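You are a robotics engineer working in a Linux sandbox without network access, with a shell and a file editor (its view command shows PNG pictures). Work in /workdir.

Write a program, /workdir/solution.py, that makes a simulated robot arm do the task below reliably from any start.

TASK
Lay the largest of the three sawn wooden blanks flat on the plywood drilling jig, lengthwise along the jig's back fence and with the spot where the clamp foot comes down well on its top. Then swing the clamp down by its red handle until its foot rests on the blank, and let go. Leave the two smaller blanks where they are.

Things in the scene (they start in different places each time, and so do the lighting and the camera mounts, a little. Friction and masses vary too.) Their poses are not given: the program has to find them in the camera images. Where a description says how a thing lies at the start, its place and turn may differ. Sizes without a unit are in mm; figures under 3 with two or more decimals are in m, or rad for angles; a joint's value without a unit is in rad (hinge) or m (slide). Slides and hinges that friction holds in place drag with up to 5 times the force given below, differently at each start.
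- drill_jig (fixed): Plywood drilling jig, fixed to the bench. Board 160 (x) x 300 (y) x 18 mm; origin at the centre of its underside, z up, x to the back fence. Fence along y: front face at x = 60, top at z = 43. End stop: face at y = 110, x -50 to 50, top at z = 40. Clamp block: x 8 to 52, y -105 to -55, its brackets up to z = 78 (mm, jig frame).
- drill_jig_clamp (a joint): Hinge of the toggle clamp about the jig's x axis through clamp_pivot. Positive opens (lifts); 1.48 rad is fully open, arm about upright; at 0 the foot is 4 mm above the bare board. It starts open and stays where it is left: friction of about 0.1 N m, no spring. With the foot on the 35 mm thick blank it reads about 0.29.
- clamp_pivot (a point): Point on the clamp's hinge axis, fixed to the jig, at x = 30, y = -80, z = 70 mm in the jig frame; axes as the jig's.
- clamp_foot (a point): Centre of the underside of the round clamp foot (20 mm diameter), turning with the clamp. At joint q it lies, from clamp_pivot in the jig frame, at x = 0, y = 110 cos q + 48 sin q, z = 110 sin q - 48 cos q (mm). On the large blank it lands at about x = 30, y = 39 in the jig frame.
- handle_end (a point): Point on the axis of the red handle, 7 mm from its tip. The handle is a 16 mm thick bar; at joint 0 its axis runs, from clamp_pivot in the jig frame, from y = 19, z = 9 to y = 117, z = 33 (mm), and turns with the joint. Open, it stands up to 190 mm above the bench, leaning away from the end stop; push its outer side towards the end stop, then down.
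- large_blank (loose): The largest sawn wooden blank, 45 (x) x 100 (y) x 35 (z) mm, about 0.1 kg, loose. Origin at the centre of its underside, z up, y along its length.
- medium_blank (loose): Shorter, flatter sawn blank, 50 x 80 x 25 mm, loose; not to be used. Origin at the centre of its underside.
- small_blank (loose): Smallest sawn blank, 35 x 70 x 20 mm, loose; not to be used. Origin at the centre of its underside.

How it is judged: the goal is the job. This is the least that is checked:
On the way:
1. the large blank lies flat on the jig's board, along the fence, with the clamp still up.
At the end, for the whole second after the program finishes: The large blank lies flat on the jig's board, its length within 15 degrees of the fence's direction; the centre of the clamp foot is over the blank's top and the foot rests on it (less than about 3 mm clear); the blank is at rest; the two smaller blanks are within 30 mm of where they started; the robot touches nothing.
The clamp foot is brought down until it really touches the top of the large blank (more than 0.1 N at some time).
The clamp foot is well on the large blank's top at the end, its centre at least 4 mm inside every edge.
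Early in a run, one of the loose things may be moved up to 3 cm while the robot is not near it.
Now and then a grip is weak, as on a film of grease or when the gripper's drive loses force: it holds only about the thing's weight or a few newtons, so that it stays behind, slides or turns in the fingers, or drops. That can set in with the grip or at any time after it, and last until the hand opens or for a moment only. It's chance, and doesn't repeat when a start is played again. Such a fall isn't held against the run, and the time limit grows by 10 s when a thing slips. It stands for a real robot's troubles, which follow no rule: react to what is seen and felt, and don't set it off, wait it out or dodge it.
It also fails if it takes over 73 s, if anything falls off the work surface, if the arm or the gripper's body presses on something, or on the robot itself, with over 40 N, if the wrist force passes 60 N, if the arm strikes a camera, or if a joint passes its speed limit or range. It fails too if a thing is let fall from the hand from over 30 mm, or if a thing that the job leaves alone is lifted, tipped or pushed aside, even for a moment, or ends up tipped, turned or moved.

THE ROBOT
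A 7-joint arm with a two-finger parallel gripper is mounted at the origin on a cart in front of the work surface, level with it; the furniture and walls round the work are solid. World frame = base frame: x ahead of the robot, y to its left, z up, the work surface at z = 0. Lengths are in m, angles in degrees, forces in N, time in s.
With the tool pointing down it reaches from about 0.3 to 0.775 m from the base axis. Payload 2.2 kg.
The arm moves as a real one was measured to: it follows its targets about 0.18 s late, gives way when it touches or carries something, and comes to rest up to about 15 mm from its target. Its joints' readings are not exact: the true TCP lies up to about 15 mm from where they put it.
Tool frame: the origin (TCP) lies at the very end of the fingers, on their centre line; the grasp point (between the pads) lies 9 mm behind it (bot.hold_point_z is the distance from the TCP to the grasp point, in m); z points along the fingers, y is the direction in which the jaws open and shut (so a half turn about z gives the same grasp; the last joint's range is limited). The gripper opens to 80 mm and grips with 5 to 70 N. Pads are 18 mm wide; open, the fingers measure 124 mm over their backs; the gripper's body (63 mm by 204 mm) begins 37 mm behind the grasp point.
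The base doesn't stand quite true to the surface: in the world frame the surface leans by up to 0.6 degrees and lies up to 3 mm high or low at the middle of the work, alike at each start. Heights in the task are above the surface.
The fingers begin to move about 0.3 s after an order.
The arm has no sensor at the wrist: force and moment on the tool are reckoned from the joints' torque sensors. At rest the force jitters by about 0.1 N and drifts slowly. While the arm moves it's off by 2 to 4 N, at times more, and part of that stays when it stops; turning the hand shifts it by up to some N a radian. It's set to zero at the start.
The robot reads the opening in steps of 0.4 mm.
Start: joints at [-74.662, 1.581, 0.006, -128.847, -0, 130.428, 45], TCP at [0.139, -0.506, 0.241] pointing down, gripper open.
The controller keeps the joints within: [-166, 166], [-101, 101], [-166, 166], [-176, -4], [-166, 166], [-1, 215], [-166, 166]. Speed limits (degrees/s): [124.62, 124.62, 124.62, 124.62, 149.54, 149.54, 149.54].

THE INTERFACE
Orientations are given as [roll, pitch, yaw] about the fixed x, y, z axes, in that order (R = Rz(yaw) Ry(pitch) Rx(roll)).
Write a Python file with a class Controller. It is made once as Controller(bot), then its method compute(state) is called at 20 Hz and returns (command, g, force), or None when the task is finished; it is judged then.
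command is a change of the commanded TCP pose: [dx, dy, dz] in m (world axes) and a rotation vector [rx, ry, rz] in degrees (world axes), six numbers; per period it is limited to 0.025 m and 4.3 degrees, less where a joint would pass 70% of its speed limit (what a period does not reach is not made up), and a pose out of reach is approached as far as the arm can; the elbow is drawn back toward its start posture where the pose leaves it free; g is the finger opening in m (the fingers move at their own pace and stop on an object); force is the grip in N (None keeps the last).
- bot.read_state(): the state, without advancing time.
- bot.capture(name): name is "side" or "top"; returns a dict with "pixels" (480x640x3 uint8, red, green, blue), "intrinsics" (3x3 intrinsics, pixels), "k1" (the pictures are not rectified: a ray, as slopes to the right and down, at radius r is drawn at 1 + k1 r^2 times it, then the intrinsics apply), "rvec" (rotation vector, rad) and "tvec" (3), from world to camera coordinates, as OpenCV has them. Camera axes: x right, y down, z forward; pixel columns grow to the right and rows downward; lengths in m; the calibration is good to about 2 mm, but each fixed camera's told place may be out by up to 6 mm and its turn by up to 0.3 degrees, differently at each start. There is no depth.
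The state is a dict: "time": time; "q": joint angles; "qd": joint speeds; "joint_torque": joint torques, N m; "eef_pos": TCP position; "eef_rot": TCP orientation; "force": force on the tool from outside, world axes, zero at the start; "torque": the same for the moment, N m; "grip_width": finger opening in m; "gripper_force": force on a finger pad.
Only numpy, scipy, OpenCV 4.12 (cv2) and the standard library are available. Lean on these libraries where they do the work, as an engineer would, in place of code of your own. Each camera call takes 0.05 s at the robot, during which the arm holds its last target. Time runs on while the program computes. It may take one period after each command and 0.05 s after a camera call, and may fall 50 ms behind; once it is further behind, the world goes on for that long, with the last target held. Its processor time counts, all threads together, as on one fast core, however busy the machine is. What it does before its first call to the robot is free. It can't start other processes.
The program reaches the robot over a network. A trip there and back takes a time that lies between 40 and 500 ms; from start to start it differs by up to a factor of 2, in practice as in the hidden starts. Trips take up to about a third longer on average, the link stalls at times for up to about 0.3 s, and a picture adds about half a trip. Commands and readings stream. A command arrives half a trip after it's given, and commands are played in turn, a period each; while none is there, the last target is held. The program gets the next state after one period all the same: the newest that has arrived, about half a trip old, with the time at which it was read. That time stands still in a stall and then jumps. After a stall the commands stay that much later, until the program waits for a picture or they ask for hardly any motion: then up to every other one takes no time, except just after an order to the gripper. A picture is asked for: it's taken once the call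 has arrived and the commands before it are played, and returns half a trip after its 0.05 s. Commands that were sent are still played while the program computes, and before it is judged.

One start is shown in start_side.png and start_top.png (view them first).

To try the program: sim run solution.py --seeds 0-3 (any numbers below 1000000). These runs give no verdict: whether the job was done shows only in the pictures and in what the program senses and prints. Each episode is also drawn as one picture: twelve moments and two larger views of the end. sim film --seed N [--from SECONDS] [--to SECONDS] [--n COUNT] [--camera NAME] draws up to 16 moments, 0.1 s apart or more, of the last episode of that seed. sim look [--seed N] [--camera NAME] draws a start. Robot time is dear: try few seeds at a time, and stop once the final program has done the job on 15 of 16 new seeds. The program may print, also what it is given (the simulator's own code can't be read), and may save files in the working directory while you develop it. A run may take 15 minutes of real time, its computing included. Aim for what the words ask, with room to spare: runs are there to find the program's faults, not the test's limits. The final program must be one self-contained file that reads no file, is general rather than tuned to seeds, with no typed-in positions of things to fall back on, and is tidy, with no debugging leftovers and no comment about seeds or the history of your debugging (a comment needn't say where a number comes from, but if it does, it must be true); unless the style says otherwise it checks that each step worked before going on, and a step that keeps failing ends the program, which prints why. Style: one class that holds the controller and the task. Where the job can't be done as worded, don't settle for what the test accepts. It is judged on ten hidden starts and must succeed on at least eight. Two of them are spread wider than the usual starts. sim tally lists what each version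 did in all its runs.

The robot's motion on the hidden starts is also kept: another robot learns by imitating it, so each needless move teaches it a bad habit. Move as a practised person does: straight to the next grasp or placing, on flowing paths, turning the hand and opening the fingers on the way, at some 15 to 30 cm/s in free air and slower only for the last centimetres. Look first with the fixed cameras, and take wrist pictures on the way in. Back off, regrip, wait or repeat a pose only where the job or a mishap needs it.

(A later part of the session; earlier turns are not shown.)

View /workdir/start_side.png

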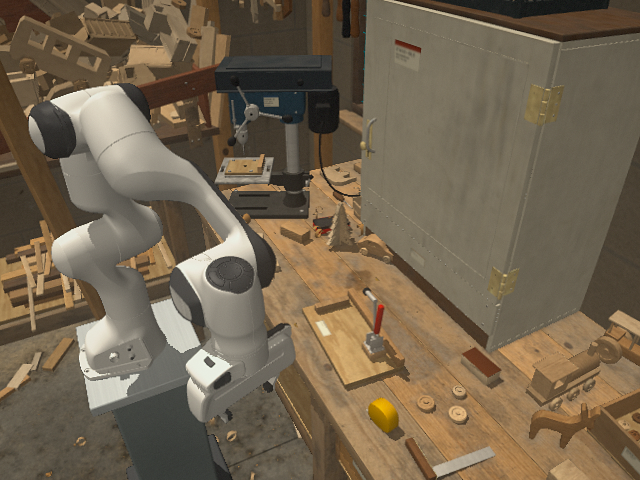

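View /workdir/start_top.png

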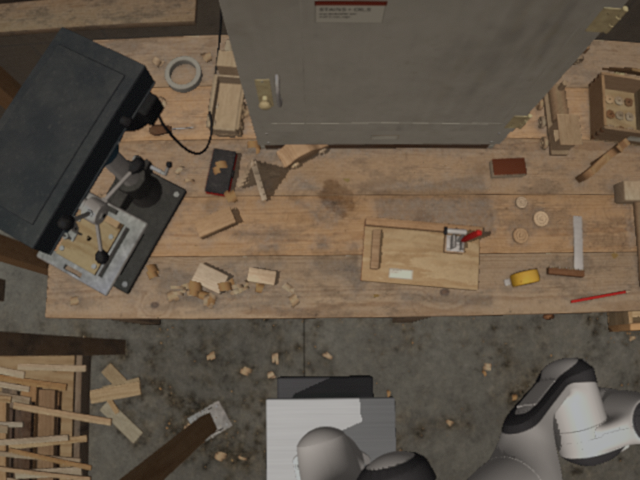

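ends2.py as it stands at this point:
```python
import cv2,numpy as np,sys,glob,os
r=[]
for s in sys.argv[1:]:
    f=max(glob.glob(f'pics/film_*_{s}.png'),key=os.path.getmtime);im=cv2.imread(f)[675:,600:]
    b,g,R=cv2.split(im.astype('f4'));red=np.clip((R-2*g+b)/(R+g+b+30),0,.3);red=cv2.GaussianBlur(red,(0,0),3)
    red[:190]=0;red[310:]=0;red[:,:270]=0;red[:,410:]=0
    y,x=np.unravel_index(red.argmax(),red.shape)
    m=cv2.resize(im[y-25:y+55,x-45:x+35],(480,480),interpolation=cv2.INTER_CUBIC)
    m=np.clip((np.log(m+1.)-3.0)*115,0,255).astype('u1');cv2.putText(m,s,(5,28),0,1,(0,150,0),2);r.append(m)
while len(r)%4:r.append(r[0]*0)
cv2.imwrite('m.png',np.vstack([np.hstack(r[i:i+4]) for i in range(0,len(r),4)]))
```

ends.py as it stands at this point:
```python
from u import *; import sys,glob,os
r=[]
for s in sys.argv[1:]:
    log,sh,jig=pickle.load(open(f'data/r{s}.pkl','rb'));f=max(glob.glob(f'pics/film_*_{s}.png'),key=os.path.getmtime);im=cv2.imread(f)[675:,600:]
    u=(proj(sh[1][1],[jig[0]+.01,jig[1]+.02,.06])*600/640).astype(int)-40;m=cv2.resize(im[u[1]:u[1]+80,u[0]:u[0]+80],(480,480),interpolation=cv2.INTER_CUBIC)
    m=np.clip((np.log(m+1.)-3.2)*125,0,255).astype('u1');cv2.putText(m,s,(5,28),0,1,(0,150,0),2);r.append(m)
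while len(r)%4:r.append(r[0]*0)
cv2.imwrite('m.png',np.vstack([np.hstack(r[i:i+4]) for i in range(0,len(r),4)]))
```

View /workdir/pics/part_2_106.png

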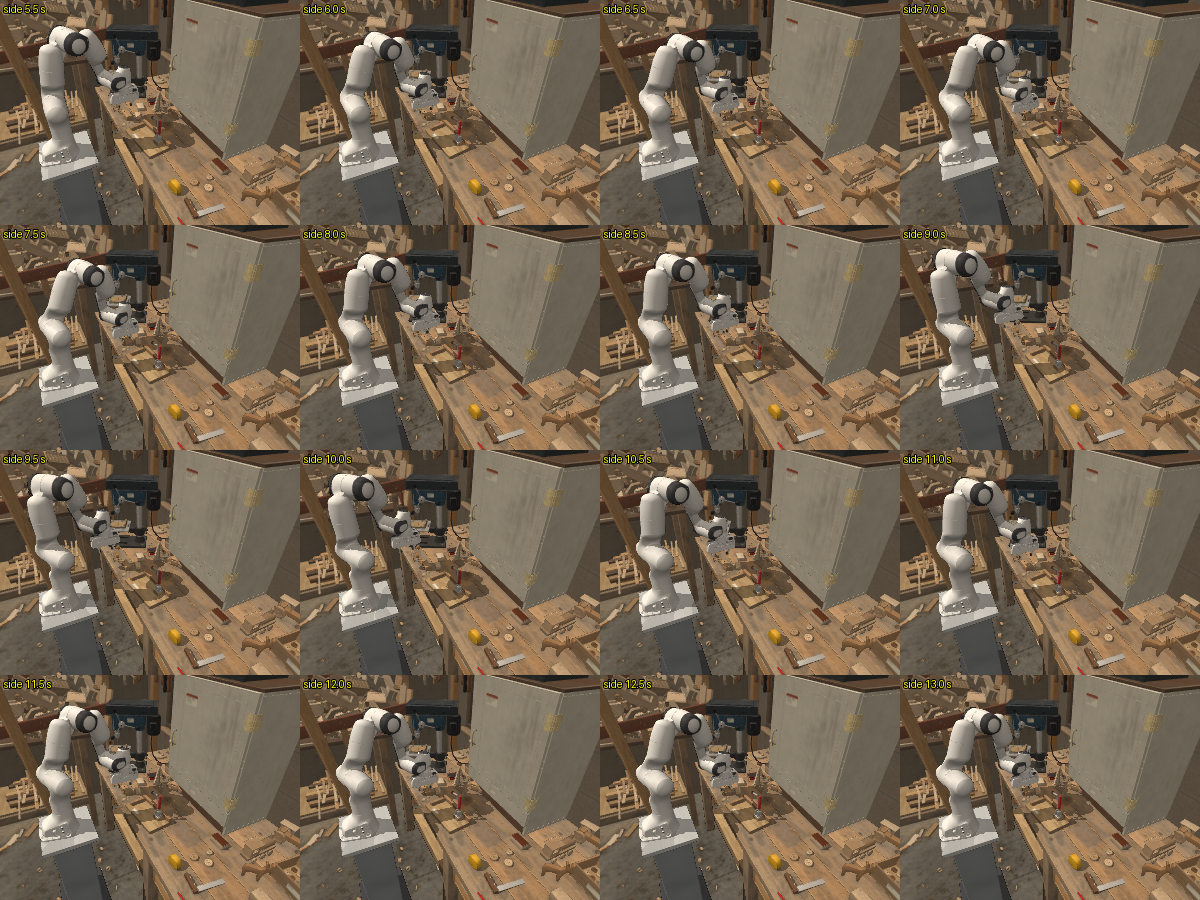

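```bash
cd /workdir && sim tally | tail -1; ls pics | grep -E '_11[2-5]\.png'
```

```text
version 13, solution.py as it stands: 12 runs, on seeds 100-111; peak wrist force 23 N, highest fall 0 mm, largest shift of a thing to be left alone 0 mm
```

```bash
cd /workdir && sim run solution.py --seeds 112-115 | grep -v drawn; sim tally | tail -2; python3 ends2.py 108 109 110 111 112 113 114 115
```

View /workdir/m.png

```text
seed 112: ran (19.57 s, 0.72 s of it while the program computed)
  peaks (forces smoothed over 0.04 s; joint_speed as a share of its limit): {'wrist_N': 23.94, 'joint_speed': 0.56}
  printed:
    Done: the large blank is clamped.
seed 113: ran (18.37 s, 0.67 s of it while the program computed)
  peaks (forces smoothed over 0.04 s; joint_speed as a share of its limit): {'wrist_N': 22.34, 'joint_speed': 0.49}
  printed:
    Done: the large blank is clamped.
seed 114: ran (17.82 s, 0.62 s of it while the program computed)
  peaks (forces smoothed over 0.04 s; joint_speed as a share of its limit): {'wrist_N': 14.4, 'joint_speed': 0.53}
  printed:
    Done: the large blank is clamped.
seed 115: ran (17.47 s, 0.64 s of it while the program computed)
  peaks (forces smoothed over 0.04 s; joint_speed as a share of its limit): {'wrist_N': 14.67, 'joint_speed': 0.46}
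  printed:
    Done: the large blank is clamped.
4 run
version 12, dbg.py: 1 runs, on seeds 12; peak wrist force 14 N, highest fall 0 mm, largest shift of a thing to be left alone 0 mm
version 13, solution.py as it stands: 16 runs, on seeds 100-115; peak wrist force 24 N, highest fall 0 mm, largest shift of a thing to be left alone 0 mm
```

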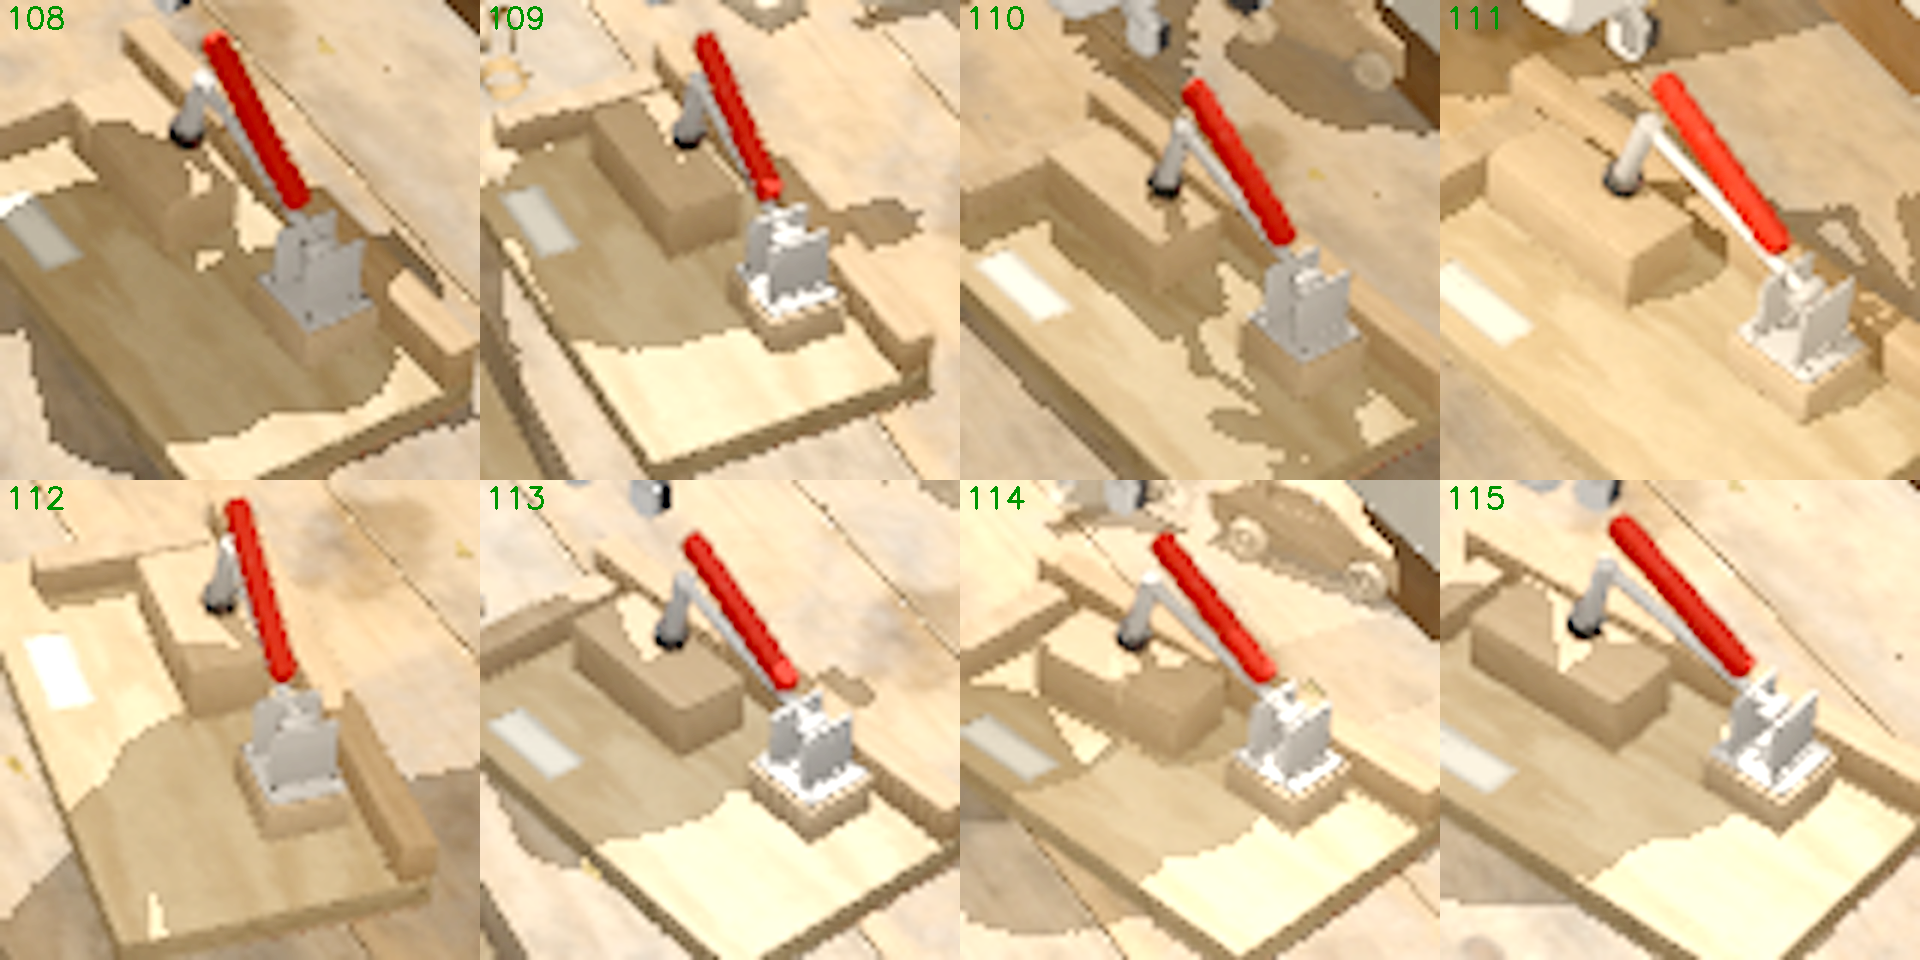

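```bash
cd /workdir && sim film --seed 108 --from 17.2 --to 17.3 --n 1 --camera side; sim film --seed 108 --from 9 --to 17 --n 16 --camera side; sim film --seed 109 --from 17.2 --to 17.3 --n 1 --camera side; python3 -c "
import cv2,glob
for f in sorted(glob.glob('pics/part_*')): print(f,cv2.imread(f).shape)"; cat u.py
```

```text
picture: /workdir/pics/part_3_108.png
picture: /workdir/pics/part_4_108.png
picture: /workdir/pics/part_5_109.png
pics/part_0_49.png (600, 1200, 3)
pics/part_1_7.png (600, 1200, 3)
pics/part_2_106.png (900, 1200, 3)
pics/part_3_108.png (450, 1200, 3)
pics/part_4_108.png (900, 1200, 3)
pics/part_5_109.png (450, 1200, 3)
import pickle,numpy as np,cv2
np.set_printoptions(precision=4,suppress=True,linewidth=160)
def load(i): return pickle.load(open(f'/workdir/data/s{i}.pkl','rb'))
def proj(c,P):
    R=cv2.Rodrigues(np.array(c['rvec'],float))[0];K=np.array(c['intrinsics'])
    X=np.asarray(P)@R.T+np.ravel(c['tvec']);u=X[...,:2]/X[...,2:]
    u=u*(1+c['k1']*(u**2).sum(-1,keepdims=True))
    return u*[K[0,0],K[1,1]]+K[:2,2]
def ortho(c,z,x0=.25,x1=.85,y0=-.5,y1=.6,r=.001):
    X,Y=np.meshgrid(np.arange(x1,x0,-r),np.arange(y1,y0,-r),indexing='ij')
    uv=proj(c,np.stack([X,Y,X*0+z],-1)).astype('f4')
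    return cv2.remap(c['pixels'],uv[...,0],uv[...,1],cv2.INTER_CUBIC)
def cen(c):
    R=cv2.Rodrigues(np.array(c['rvec'],float))[0];return -R.T@np.ravel(c['tvec'])
def ray(c,uv):
    R=cv2.Rodrigues(np.array(c['rvec'],float))[0]
    u=cv2.undistortPoints(np.array([[uv]],float),np.array(c['intrinsics']),np.array([c['k1'],0,0,0]))[0,0]
    d=R.T@np.r_[u,1];return d/np.linalg.norm(d)
def back(c,uv,z):
    o=cen(c);d=ray(c,uv);return o+d*(z-o[2])/d[2]
def tri(a,ua,b,ub):
    A=0;B=0
    for c,u in((a,ua),(b,ub)):
        d=ray(c,u);M=np.eye(3)-np.outer(d,d);A=A+M;B=B+M@cen(c)
    return np.linalg.solve(A,B)
```

```bash
cd /workdir && cat > z.py <<'E'
import cv2,numpy as np,sys,glob,os
r=[]
for s in sys.argv[1:]:
    f=max(glob.glob(f'pics/film_*_{s}.png'),key=os.path.getmtime);im=cv2.imread(f)[675:,600:]
    b,g,R=cv2.split(im.astype('f4'));red=np.clip((R-2*g+b)/(R+g+b+30),0,.3);red=cv2.GaussianBlur(red,(0,0),3)
    red[:190]=0;red[310:]=0;red[:,:270]=0;red[:,410:]=0
    y,x=np.unravel_index(red.argmax(),red.shape);print(s,x-45,y-25)
    m=cv2.resize(im[y-25:y+35,x-45:x+15],(900,900),interpolation=cv2.INTER_CUBIC)
    m=np.clip((m.astype('f4')-25)*2.2,0,255).astype('u1');cv2.putText(m,s,(5,28),0,1,(0,150,0),2);r.append(m)
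cv2.imwrite('m.png',np.hstack(r))
E
python3 z.py 108 109
```

View /workdir/m.png

```text
108 301 247
109 250 223
```

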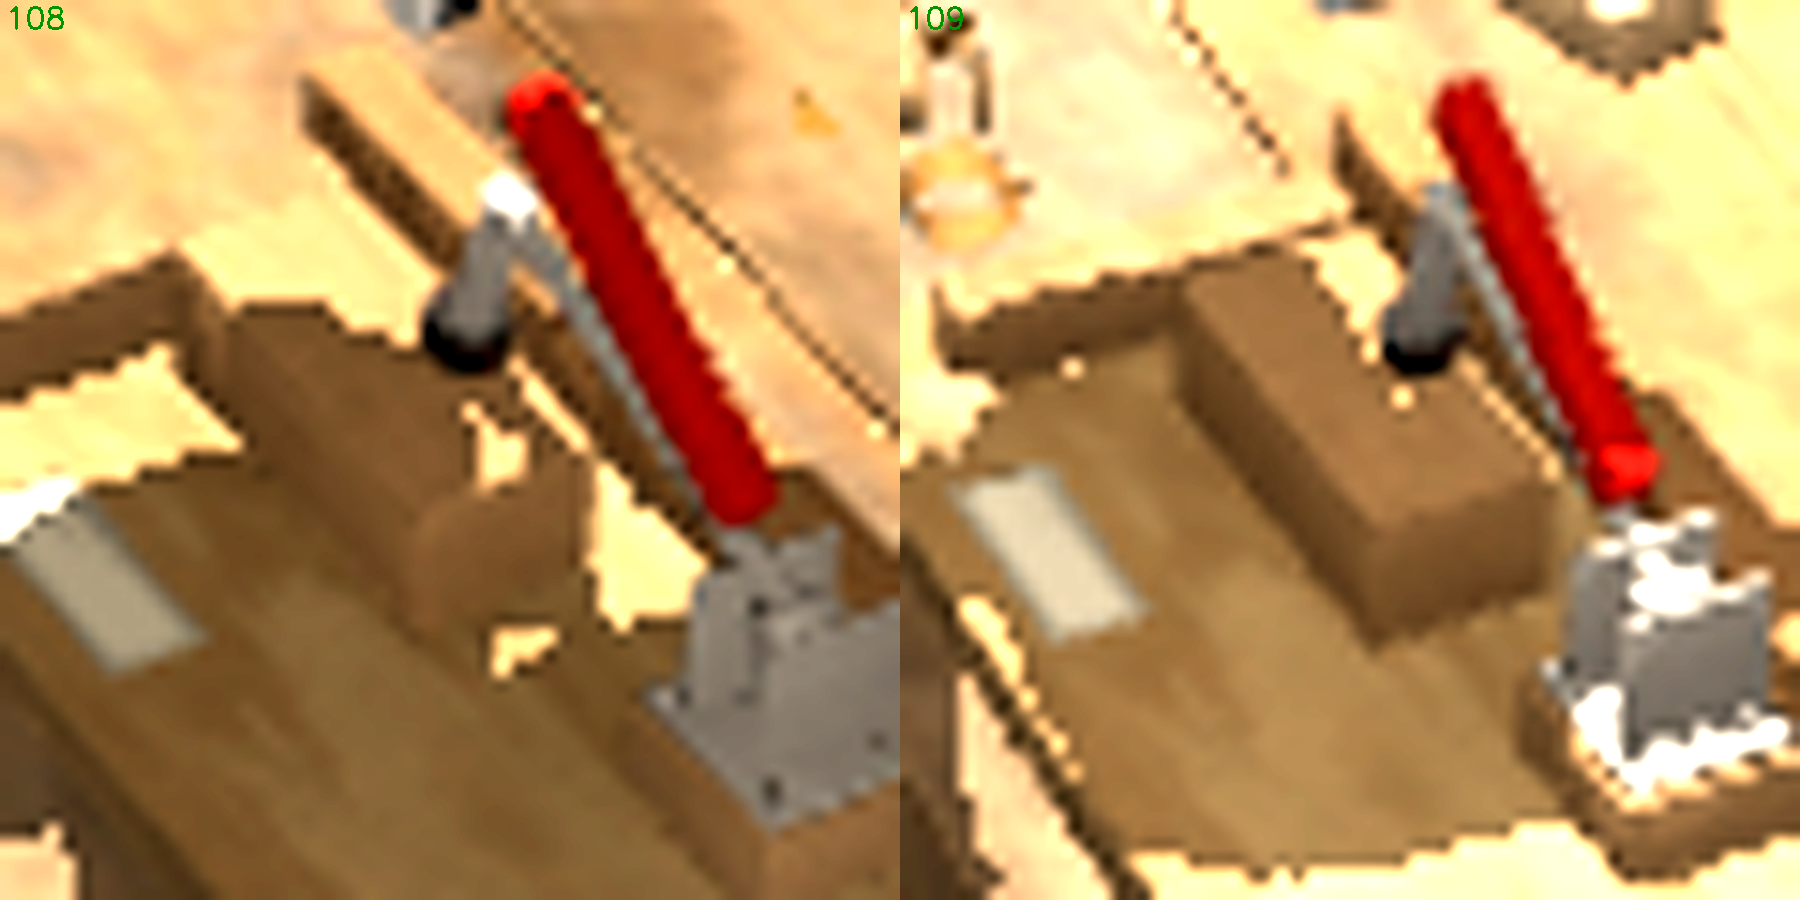

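```bash
cd /workdir && cat > z.py <<'E'
import cv2,numpy as np,sys,glob,os
r=[]
for s in sys.argv[2:]:
    f=max(glob.glob(f'pics/film_*_{s}.png'),key=os.path.getmtime);im=cv2.imread(f)[675:,600:]
    b,g,R=cv2.split(im.astype('f4'));red=np.clip((R-2*g+b)/(R+g+b+30),0,.3)
    red[:190]=0;red[310:]=0;red[:,:270]=0;red[:,410:]=0
    n,l,st,c=cv2.connectedComponentsWithStats((red>.2).astype('u1'));x,y=c[1+st[1:,4].argmax()].astype(int)
    m=cv2.resize(im[y-14:y+30,x-42:x+2],(660,660),interpolation=cv2.INTER_CUBIC)
    m=np.clip((np.log(m+1.)-3.4)*125,0,255).astype('u1');cv2.putText(m,s,(5,28),0,1,(0,150,0),2);r.append(m)
while len(r)%3:r.append(r[0]*0)
cv2.imwrite(sys.argv[1],np.vstack([np.hstack(r[i:i+3]) for i in range(0,len(r),3)]))
E
python3 z.py m1.png 100 101 102 103 104 105; python3 z.py m2.png 106 107 110 111 112 113;python3 z.py m3.png 114 115 108
```

View /workdir/m1.png

View /workdir/m2.png

View /workdir/m3.png

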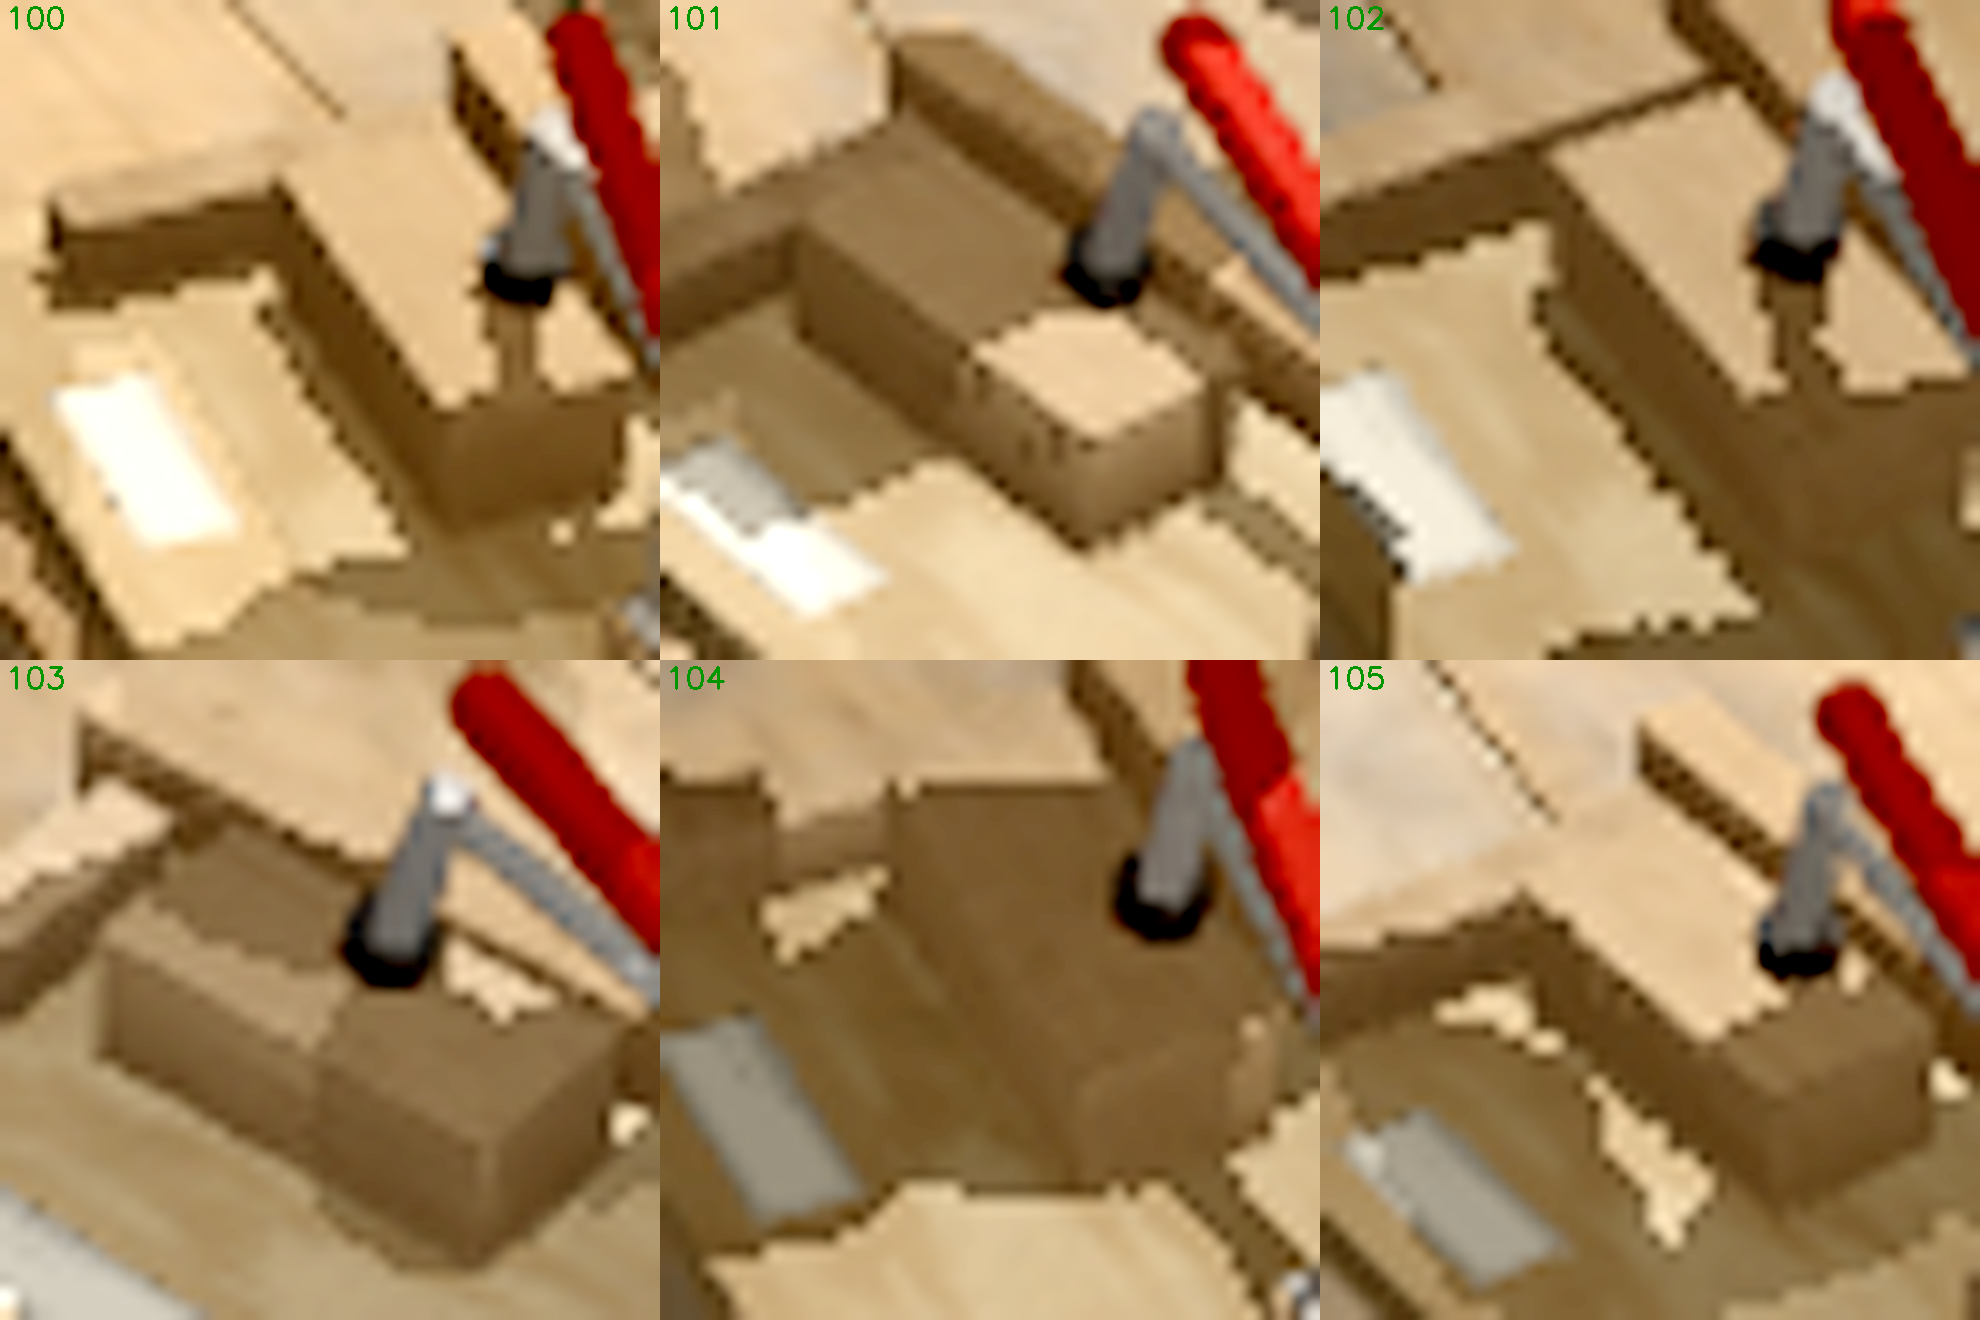

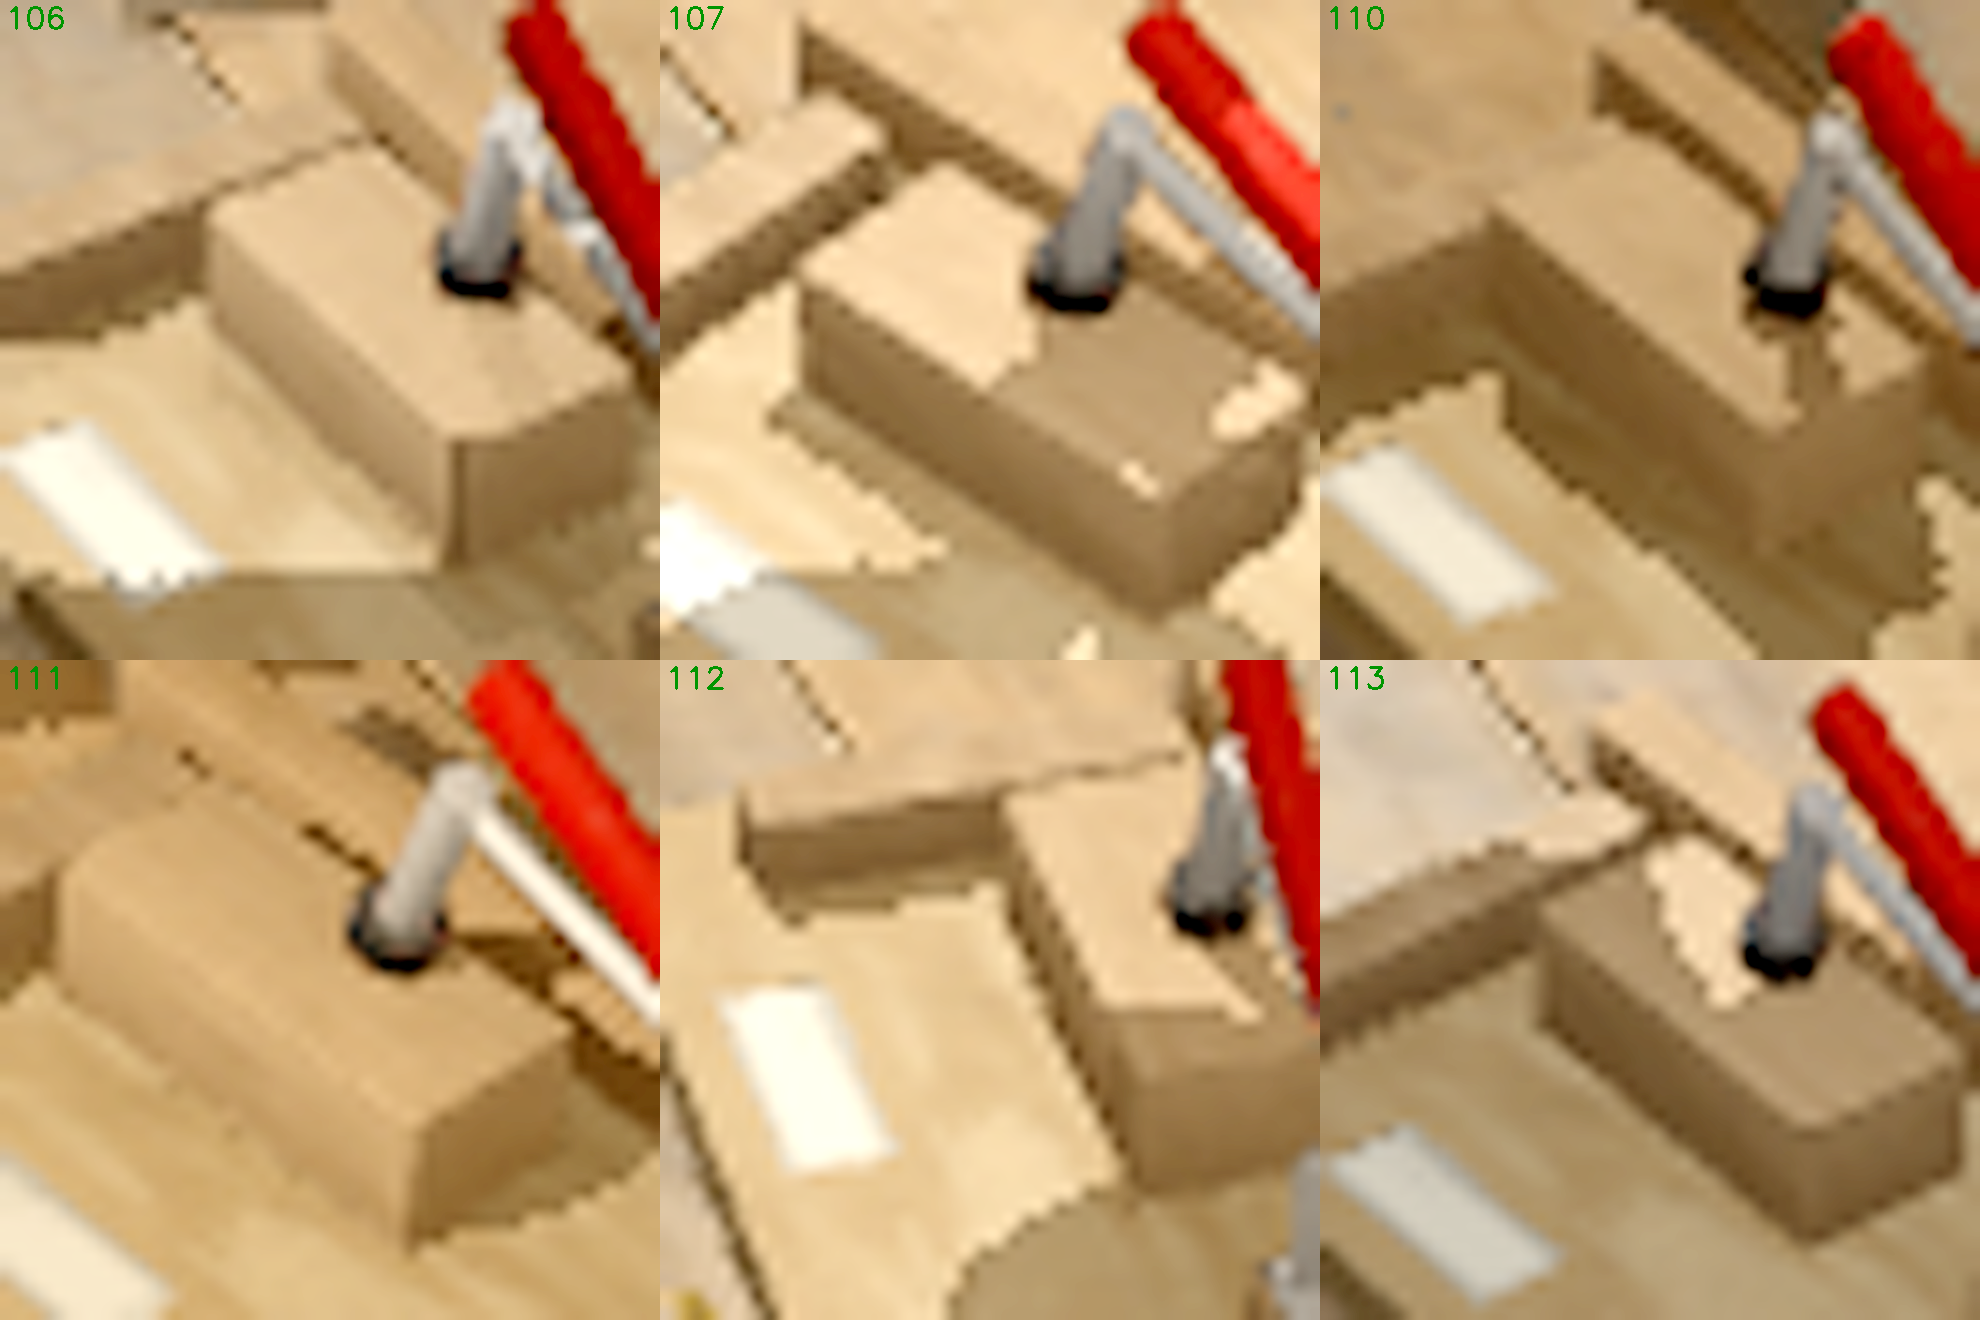

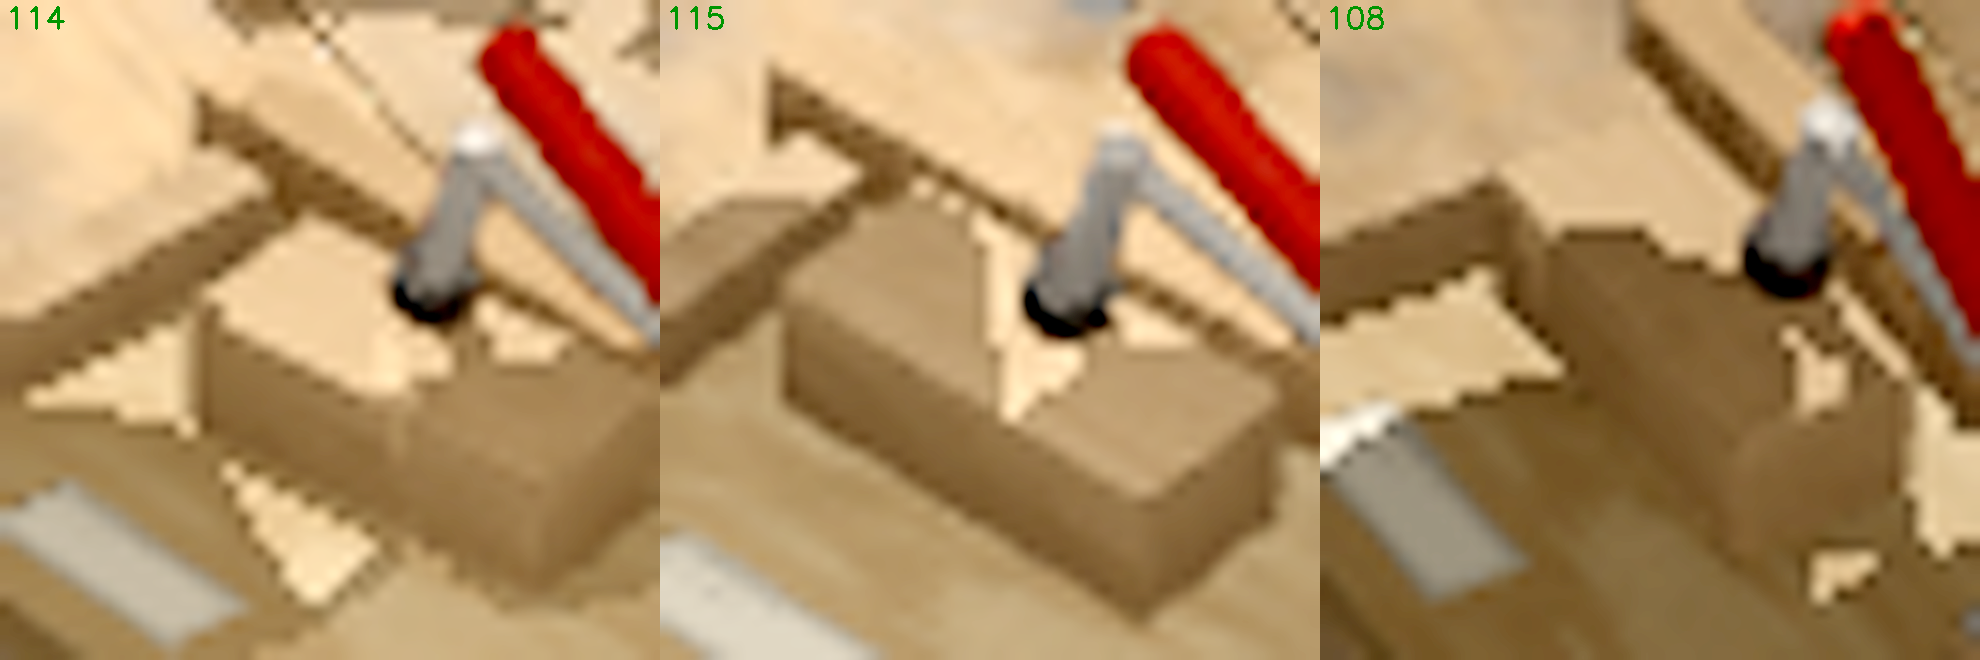

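```bash
cd /workdir && python3 - <<'E'
import numpy as np
D={100:((445,420),(628,378),(278,178),(520,305)),101:((1088,447),(1215,385),(795,228),(1106,307)),102:((1790,432),(1980,372),(1548,155),(1796,284)),
103:((487,1150),(618,1040),(105,945),(390,990)),104:((1080,1085),(1272,1030),(895,800),(1162,942)),105:((1785,1100),(1935,1030),(1525,892),(1798,980)),
106:((455,445),(628,378),(207,220),(480,299)),107:((1162,505),(1305,395),(802,275),(1076,313)),108:((418,520),(588,462),(178,248),(467,376)),109:((1385,530),(1552,478),(1180,285),(1420,376)),
110:((1775,435),(1922,358),(1490,210),(1789,318)),111:((415,1132),(570,1035),(60,880),(398,972)),112:((1140,1075),(1335,1045),(1003,797),(1210,937)),113:((1810,1130),(1962,1058),(1540,910),(1783,980)),
114:((540,497),(662,392),(203,305),(432,323)),115:((1145,502),(1278,395),(783,290),(1066,338))}
m=[]
for s,(a,b,c,f) in D.items():
    a=np.array(a);u=np.linalg.solve(np.c_[b-a,c-a],np.array(f)-[0,22]-a);m.append(45*(1-u[0]));print(s,round(m[-1],1),round(100*u[1]))
print(np.mean(m),np.std(m))
E
```

```text
100 9.0 43
101 -5.3 42
102 16.3 48
103 12.6 50
104 7.6 42
105 8.9 41
106 6.7 49
107 9.5 55
108 5.2 42
109 6.0 53
110 10.0 35
111 8.1 41
112 13.1 50
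113 10.5 53
114 10.3 60
115 11.0 50
8.720582305741559 4.520081731056622
```

```bash
cd /workdir && python3 z.py m1.png 101; cat lg.py dbg_tail.py; ls -t data/r*.pkl | head -12; for t in 10.5 11.2 12 14; do sim film --seed 101 --from $t --to $t.0 --n 1 --camera side 2>/dev/null || sim film --seed 101 --from $t --to $(echo "$t+0.05"|bc) --n 1 --camera side; done; python3 lg.py 22 9.5 13.5 2
```

View /workdir/pics/film_46_101.png

```text
from u import *; import sys
log,sh,jig=pickle.load(open(f'data/r{sys.argv[1]}.pkl','rb'));c,s=np.cos(jig[3]),np.sin(jig[3]);R=np.array([[c,s,0],[-s,c,0],[0,0,1]])
a,b,n=map(float,sys.argv[2:5]);f=lambda v:' '.join('%6.1f'%x for x in v)
for st,t,tr,he,o,nm in [l for l in log if a<l[0]['time']<b][::int(n)]:
    print('%5.2f'%st['time'],f(R@(t[:3]-jig[:3])*1e3),'|',f(R@(st['eef_pos']+he-jig[:3])*1e3),'|',f(R@tr[:3]*1e3),'|F',f(R@st['force']),'|%4.1f %2.0f %4.0f'%(st['grip_width']*1e3,st['gripper_force'],st['eef_rot'][2]-np.degrees(jig[3])),nm)


import pickle
_Base = Controller
class _Bot:
    def __init__(s,b): s.b=b; s.hold_point_z=b.hold_point_z; s.shots=[]
    def read_state(s): return s.b.read_state()
    def capture(s,n):
        c=s.b.capture(n); s.shots.append((n,c,s.b.read_state())); return c
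class Controller(_Base):
    def __init__(s,bot):
        super().__init__(_Bot(bot)); s.log=[]; np.set_printoptions(precision=1,suppress=True)
    def _task(s):
        r=yield from super()._task()
        print('end',s.state['time'])
        if TRUTH:
            yield from s._stand_back(); yield from s._wait(.2)
            t,d=s._look('top'),s._look('side'); seat=np.append(s._to_world(s.jig,SEAT),s.jig[3:])
            for v in (t,d):
                e,p=s._search([s._wood_only(v)],BLANKS[0],seat+s._offsets(.012,.003)); print('truth %.2f'%e,s._to_local(s.jig,p[:3])*1e3,round(np.degrees(p[3]-s.jig[3]),1))
        return r
    def _measure_hand(s,*a):
        super()._measure_hand(*a); print('hand',s.hand_error*1e3,'trip %.2f'%s.trip)
    def _follow_blanks(s,*a):
        b=np.array(s.blanks); r=super()._follow_blanks(*a); p=s.blanks[0]
        print('follow',bool(r),['%.2f'%s._edge_scores(s._wood_only(v),s._outline(v,BLANKS[0],p),p[None])[0] for v in a],((np.array(s.blanks)-b)[:,[0,1,3]]*[1e3,1e3,57]).round().astype(int).tolist(),'cap/fing',bool(s._sight_cap(a[0])),bool(s._sight_fingers(a[1]))); return r
    def _let_go(s):
        print('letgo %.1f'%s.state['time'],s._to_local(s.jig,s._tcp())*1e3,'he',s.hand_error*1e3,'F',s._to_local([0,0,0,s.jig[3]],s.state['force']-s.log[-45 if s._holds(.016) else -20][0]['force']),s.state['grip_width']); return (yield from super()._let_go())
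    def _plan_grasp(s):
        g,o=super()._plan_grasp(); print('grasp',g[:3]*1e3,np.degrees(g[3:]),o); return g,o
    def _clamp_angle(s,*a):
        r=super()._clamp_angle(*a); print('angle %.2f'%r); return r
    def compute(s,st):
        r=super().compute(st); g=s.steps; names=[]
        while g is not None and g.gi_frame: names.append(g.gi_code.co_name); g=g.gi_yieldfrom
        s.log.append((st,s.target.copy(),s.trim.copy(),s.hand_error.copy(),s.opening,''.join(names[4:])))
        if r is None:
            n=int(s.bot.shots[0][1]['pixels'].sum()); print('FILE',n)
            pickle.dump((s.log,s.bot.shots,s.jig),open(f'/workdir/data/tmp{n}.pkl','wb'))
        return r
data/r12.pkl
data/r13.pkl
data/r11.pkl
data/r10.pkl
data/r49.pkl
data/r22.pkl
data/r39.pkl
data/r20.pkl
data/r3049.pkl
data/r3020.pkl
data/r3039.pkl
data/r28.pkl
picture: /workdir/pics/part_6_101.png
picture: /workdir/pics/part_7_101.png
 9.52   -5.7  374.1   87.4 |  -11.1  519.9   88.8 |    0.3   -0.1   -0.1 |F    4.4    2.7    0.0 |46.7 34  107 _place_move
 9.61   -4.5  344.1   87.5 |  -11.0  494.6   88.1 |    0.3   -0.1   -0.1 |F    1.9    3.3    0.4 |46.7 34  106 _place_move
 9.72   -3.3  314.2   87.5 |   -9.6  460.7   85.6 |    0.2   -0.0   -0.1 |F    1.5    1.9    0.2 |46.7 34  105 _place_move
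 9.82   -2.1  284.2   87.6 |   -8.1  428.9   83.4 |    0.2   -0.0   -0.1 |F    1.7    2.1   -0.4 |46.7 34  103 _place_move
 9.91   -1.0  254.3   87.6 |   -6.8  400.7   82.3 |    0.2   -0.0   -0.0 |F    2.8    1.7    0.3 |46.7 34  102 _place_move
10.01    0.2  224.3   87.7 |   -5.5  370.8   81.7 |    0.1   -0.0    0.0 |F    4.1    1.1   -0.1 |46.7 34  101 _place_move
10.12    1.4  194.4   87.7 |   -4.0  338.7   81.7 |    0.1   -0.0    0.1 |F    2.2    0.8   -0.8 |46.7 34  100 _place_move
10.21    2.6  164.4   87.8 |   -2.6  310.9   82.7 |    0.1   -0.0    0.1 |F    2.1    1.5    0.1 |46.7 34   99 _place_move
10.30    3.7  134.5   87.9 |   -2.7  283.1   83.0 |    0.1   -0.0    0.1 |F    1.6    0.3    0.1 |46.7 34   98 _place_move
10.40    4.8  106.5   87.9 |   -2.0  253.4   83.5 |    0.1   -0.0    0.1 |F    3.4    0.2   -1.4 |46.7 34   96 _place_move
10.51    5.7   83.9   87.9 |   -0.4  221.6   84.0 |    0.1   -0.0    0.1 |F    3.0    1.6   -1.3 |46.7 34   95 _place_move
10.62    6.5   65.8   87.8 |    1.2  189.7   84.2 |    0.1   -0.0    0.1 |F    2.1    2.2   -0.7 |46.7 34   94 _place_move
10.71    8.4   52.2   83.6 |    2.6  162.5   84.3 |    0.1   -0.0    0.1 |F    4.0    2.4    0.3 |46.7 34   93 _place_move
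10.82   11.5   45.6   74.7 |    4.0  130.6   84.4 |    0.0   -0.0    0.2 |F    2.6    0.5    1.8 |46.7 34   92 _place_move
10.91   14.4   44.0   66.0 |    4.8  105.5   84.5 |    0.0   -0.0    0.2 |F    2.2   -1.0   -0.2 |46.7 34   91 _place_move
11.01   16.8   44.0   58.8 |    5.3   82.2   84.4 |    0.1   -0.0    0.2 |F    1.9   -0.3   -0.6 |46.7 34   90 _place_move
11.12   18.6   44.0   53.1 |    6.6   62.5   83.6 |    0.1    0.0    0.3 |F    1.6    1.5    1.7 |46.7 34   90 _place_move
11.21   20.1   44.0   48.5 |    9.2   51.3   80.5 |    0.2    0.1    0.1 |F    2.5    0.8    0.7 |46.7 34   90 _place_move
11.31   21.3   44.0   44.8 |   11.7   45.5   73.5 |    0.2    0.5   -0.1 |F    3.5    1.3    1.1 |46.7 34   90 _place_move
11.40   22.3   44.0   41.8 |   13.7   44.2   65.4 |    0.3    0.8   -0.2 |F    3.1    1.1    0.4 |46.7 34   90 _place_move
11.51   22.7   44.0   40.5 |   16.0   45.5   56.3 |    0.4    0.8   -0.2 |F    3.1    1.5   -0.5 |46.7 34   90 _place_press
11.62   22.7   44.0   38.0 |   18.1   47.2   49.1 |    0.4    0.8   -0.2 |F    3.4    0.3    0.0 |46.7 34   90 _place_press
11.71   22.7   44.0   35.5 |   19.5   48.0   44.5 |    0.4    0.8   -0.2 |F    2.9   -0.3   -0.2 |46.7 34   90 _place_press
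11.81   22.7   44.0   33.0 |   20.6   48.0   40.9 |    0.4    0.8   -0.2 |F    2.8   -0.4    1.0 |46.7 34   90 _place_press
11.92   22.7   44.0   30.5 |   22.3   47.3   40.6 |    0.4    0.8   -0.2 |F    1.7   -0.6    2.1 |46.7 34   90 _place_press
12.02   22.7   44.0   28.0 |   22.7   47.0   40.6 |    0.3    0.8   -0.2 |F    0.8   -0.3    3.4 |46.7 34   90 _place_press
12.12   21.1   46.8   37.6 |   23.1   46.8   40.6 |    0.3    0.7   -0.2 |F    0.5   -0.2    5.1 |46.7 34   90 _place_let_go_let_go_wait
12.22   21.1   46.8   37.6 |   23.6   46.6   40.6 |    0.3    0.7   -0.2 |F    0.1    0.3    6.6 |46.7 35   90 _place_let_go_let_go_wait
12.32   21.1   46.8   37.6 |   24.0   46.4   40.6 |    0.3    0.7   -0.2 |F   -0.3    0.4    7.8 |46.7 35   90 _place_let_go_let_go_wait
12.42   21.1   46.8   37.6 |   24.4   46.2   40.6 |    0.3    0.7   -0.2 |F   -0.5    0.3    9.5 |46.7 35   90 _place_let_go_let_go_wait
12.50   21.1   46.8   37.6 |   24.5   46.1   40.7 |    0.3    0.7   -0.2 |F    1.5   -0.5    4.4 |46.7 34   90 _place_let_go_let_go_wait
12.61   21.1   46.8   37.6 |   24.5   46.1   40.8 |    0.3    0.7   -0.2 |F    1.7   -1.3    3.4 |46.7 34   90 _place_let_go_let_go_wait
12.72   21.1   46.8   37.6 |   24.4   46.3   40.6 |    0.3    0.7   -0.2 |F    1.8   -1.1    1.4 |49.0  0   90 _place_let_go_let_go_wait
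12.82   21.5   46.8   43.3 |   23.3   48.0   39.4 |    0.0    0.6   -0.4 |F    1.8   -0.5    1.0 |53.9  0   90 _reach_handle_move
12.91   22.3   46.8   56.6 |   22.7   49.3   38.6 |   -0.2    0.3   -0.6 |F    1.6   -0.0    0.9 |54.7  0   90 _reach_handle_move
13.02   23.6   46.8   77.5 |   22.5   49.8   38.2 |   -0.3   -0.1   -0.5 |F    1.8   -0.2    1.0 |54.7  0   90 _reach_handle_move
13.12   25.3   46.8  105.4 |   22.4   49.8   38.1 |   -0.4   -0.5   -0.4 |F    1.8    0.1    1.0 |54.7  0   90 _reach_handle_move
13.21   27.0   46.8  133.6 |   22.2   49.6   38.5 |   -0.5   -0.7   -0.4 |F    1.3    0.2    0.6 |54.7  0   90 _reach_handle_move
13.32   28.3   44.0  154.9 |   21.7   48.9   42.8 |   -0.5   -0.9   -0.3 |F    1.9    0.9   -0.4 |54.7  0   90 _reach_handle_move
13.42   29.2   35.9  168.5 |   22.0   48.0   54.3 |   -0.4   -0.9   -0.3 |F    2.5    1.5   -1.1 |54.7  0   90 _reach_handle_move
bash: bc: command not found
usage: sim film [-h] [--seed SEED] [--from START] [--to STOP] [--n N]
                [--camera CAMERA]
sim film: error: argument --to: expected one argument
bash: bc: command not found
usage: sim film [-h] [--seed SEED] [--from START] [--to STOP] [--n N]
                [--camera CAMERA]
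sim film: error: argument --to: expected one argument
```

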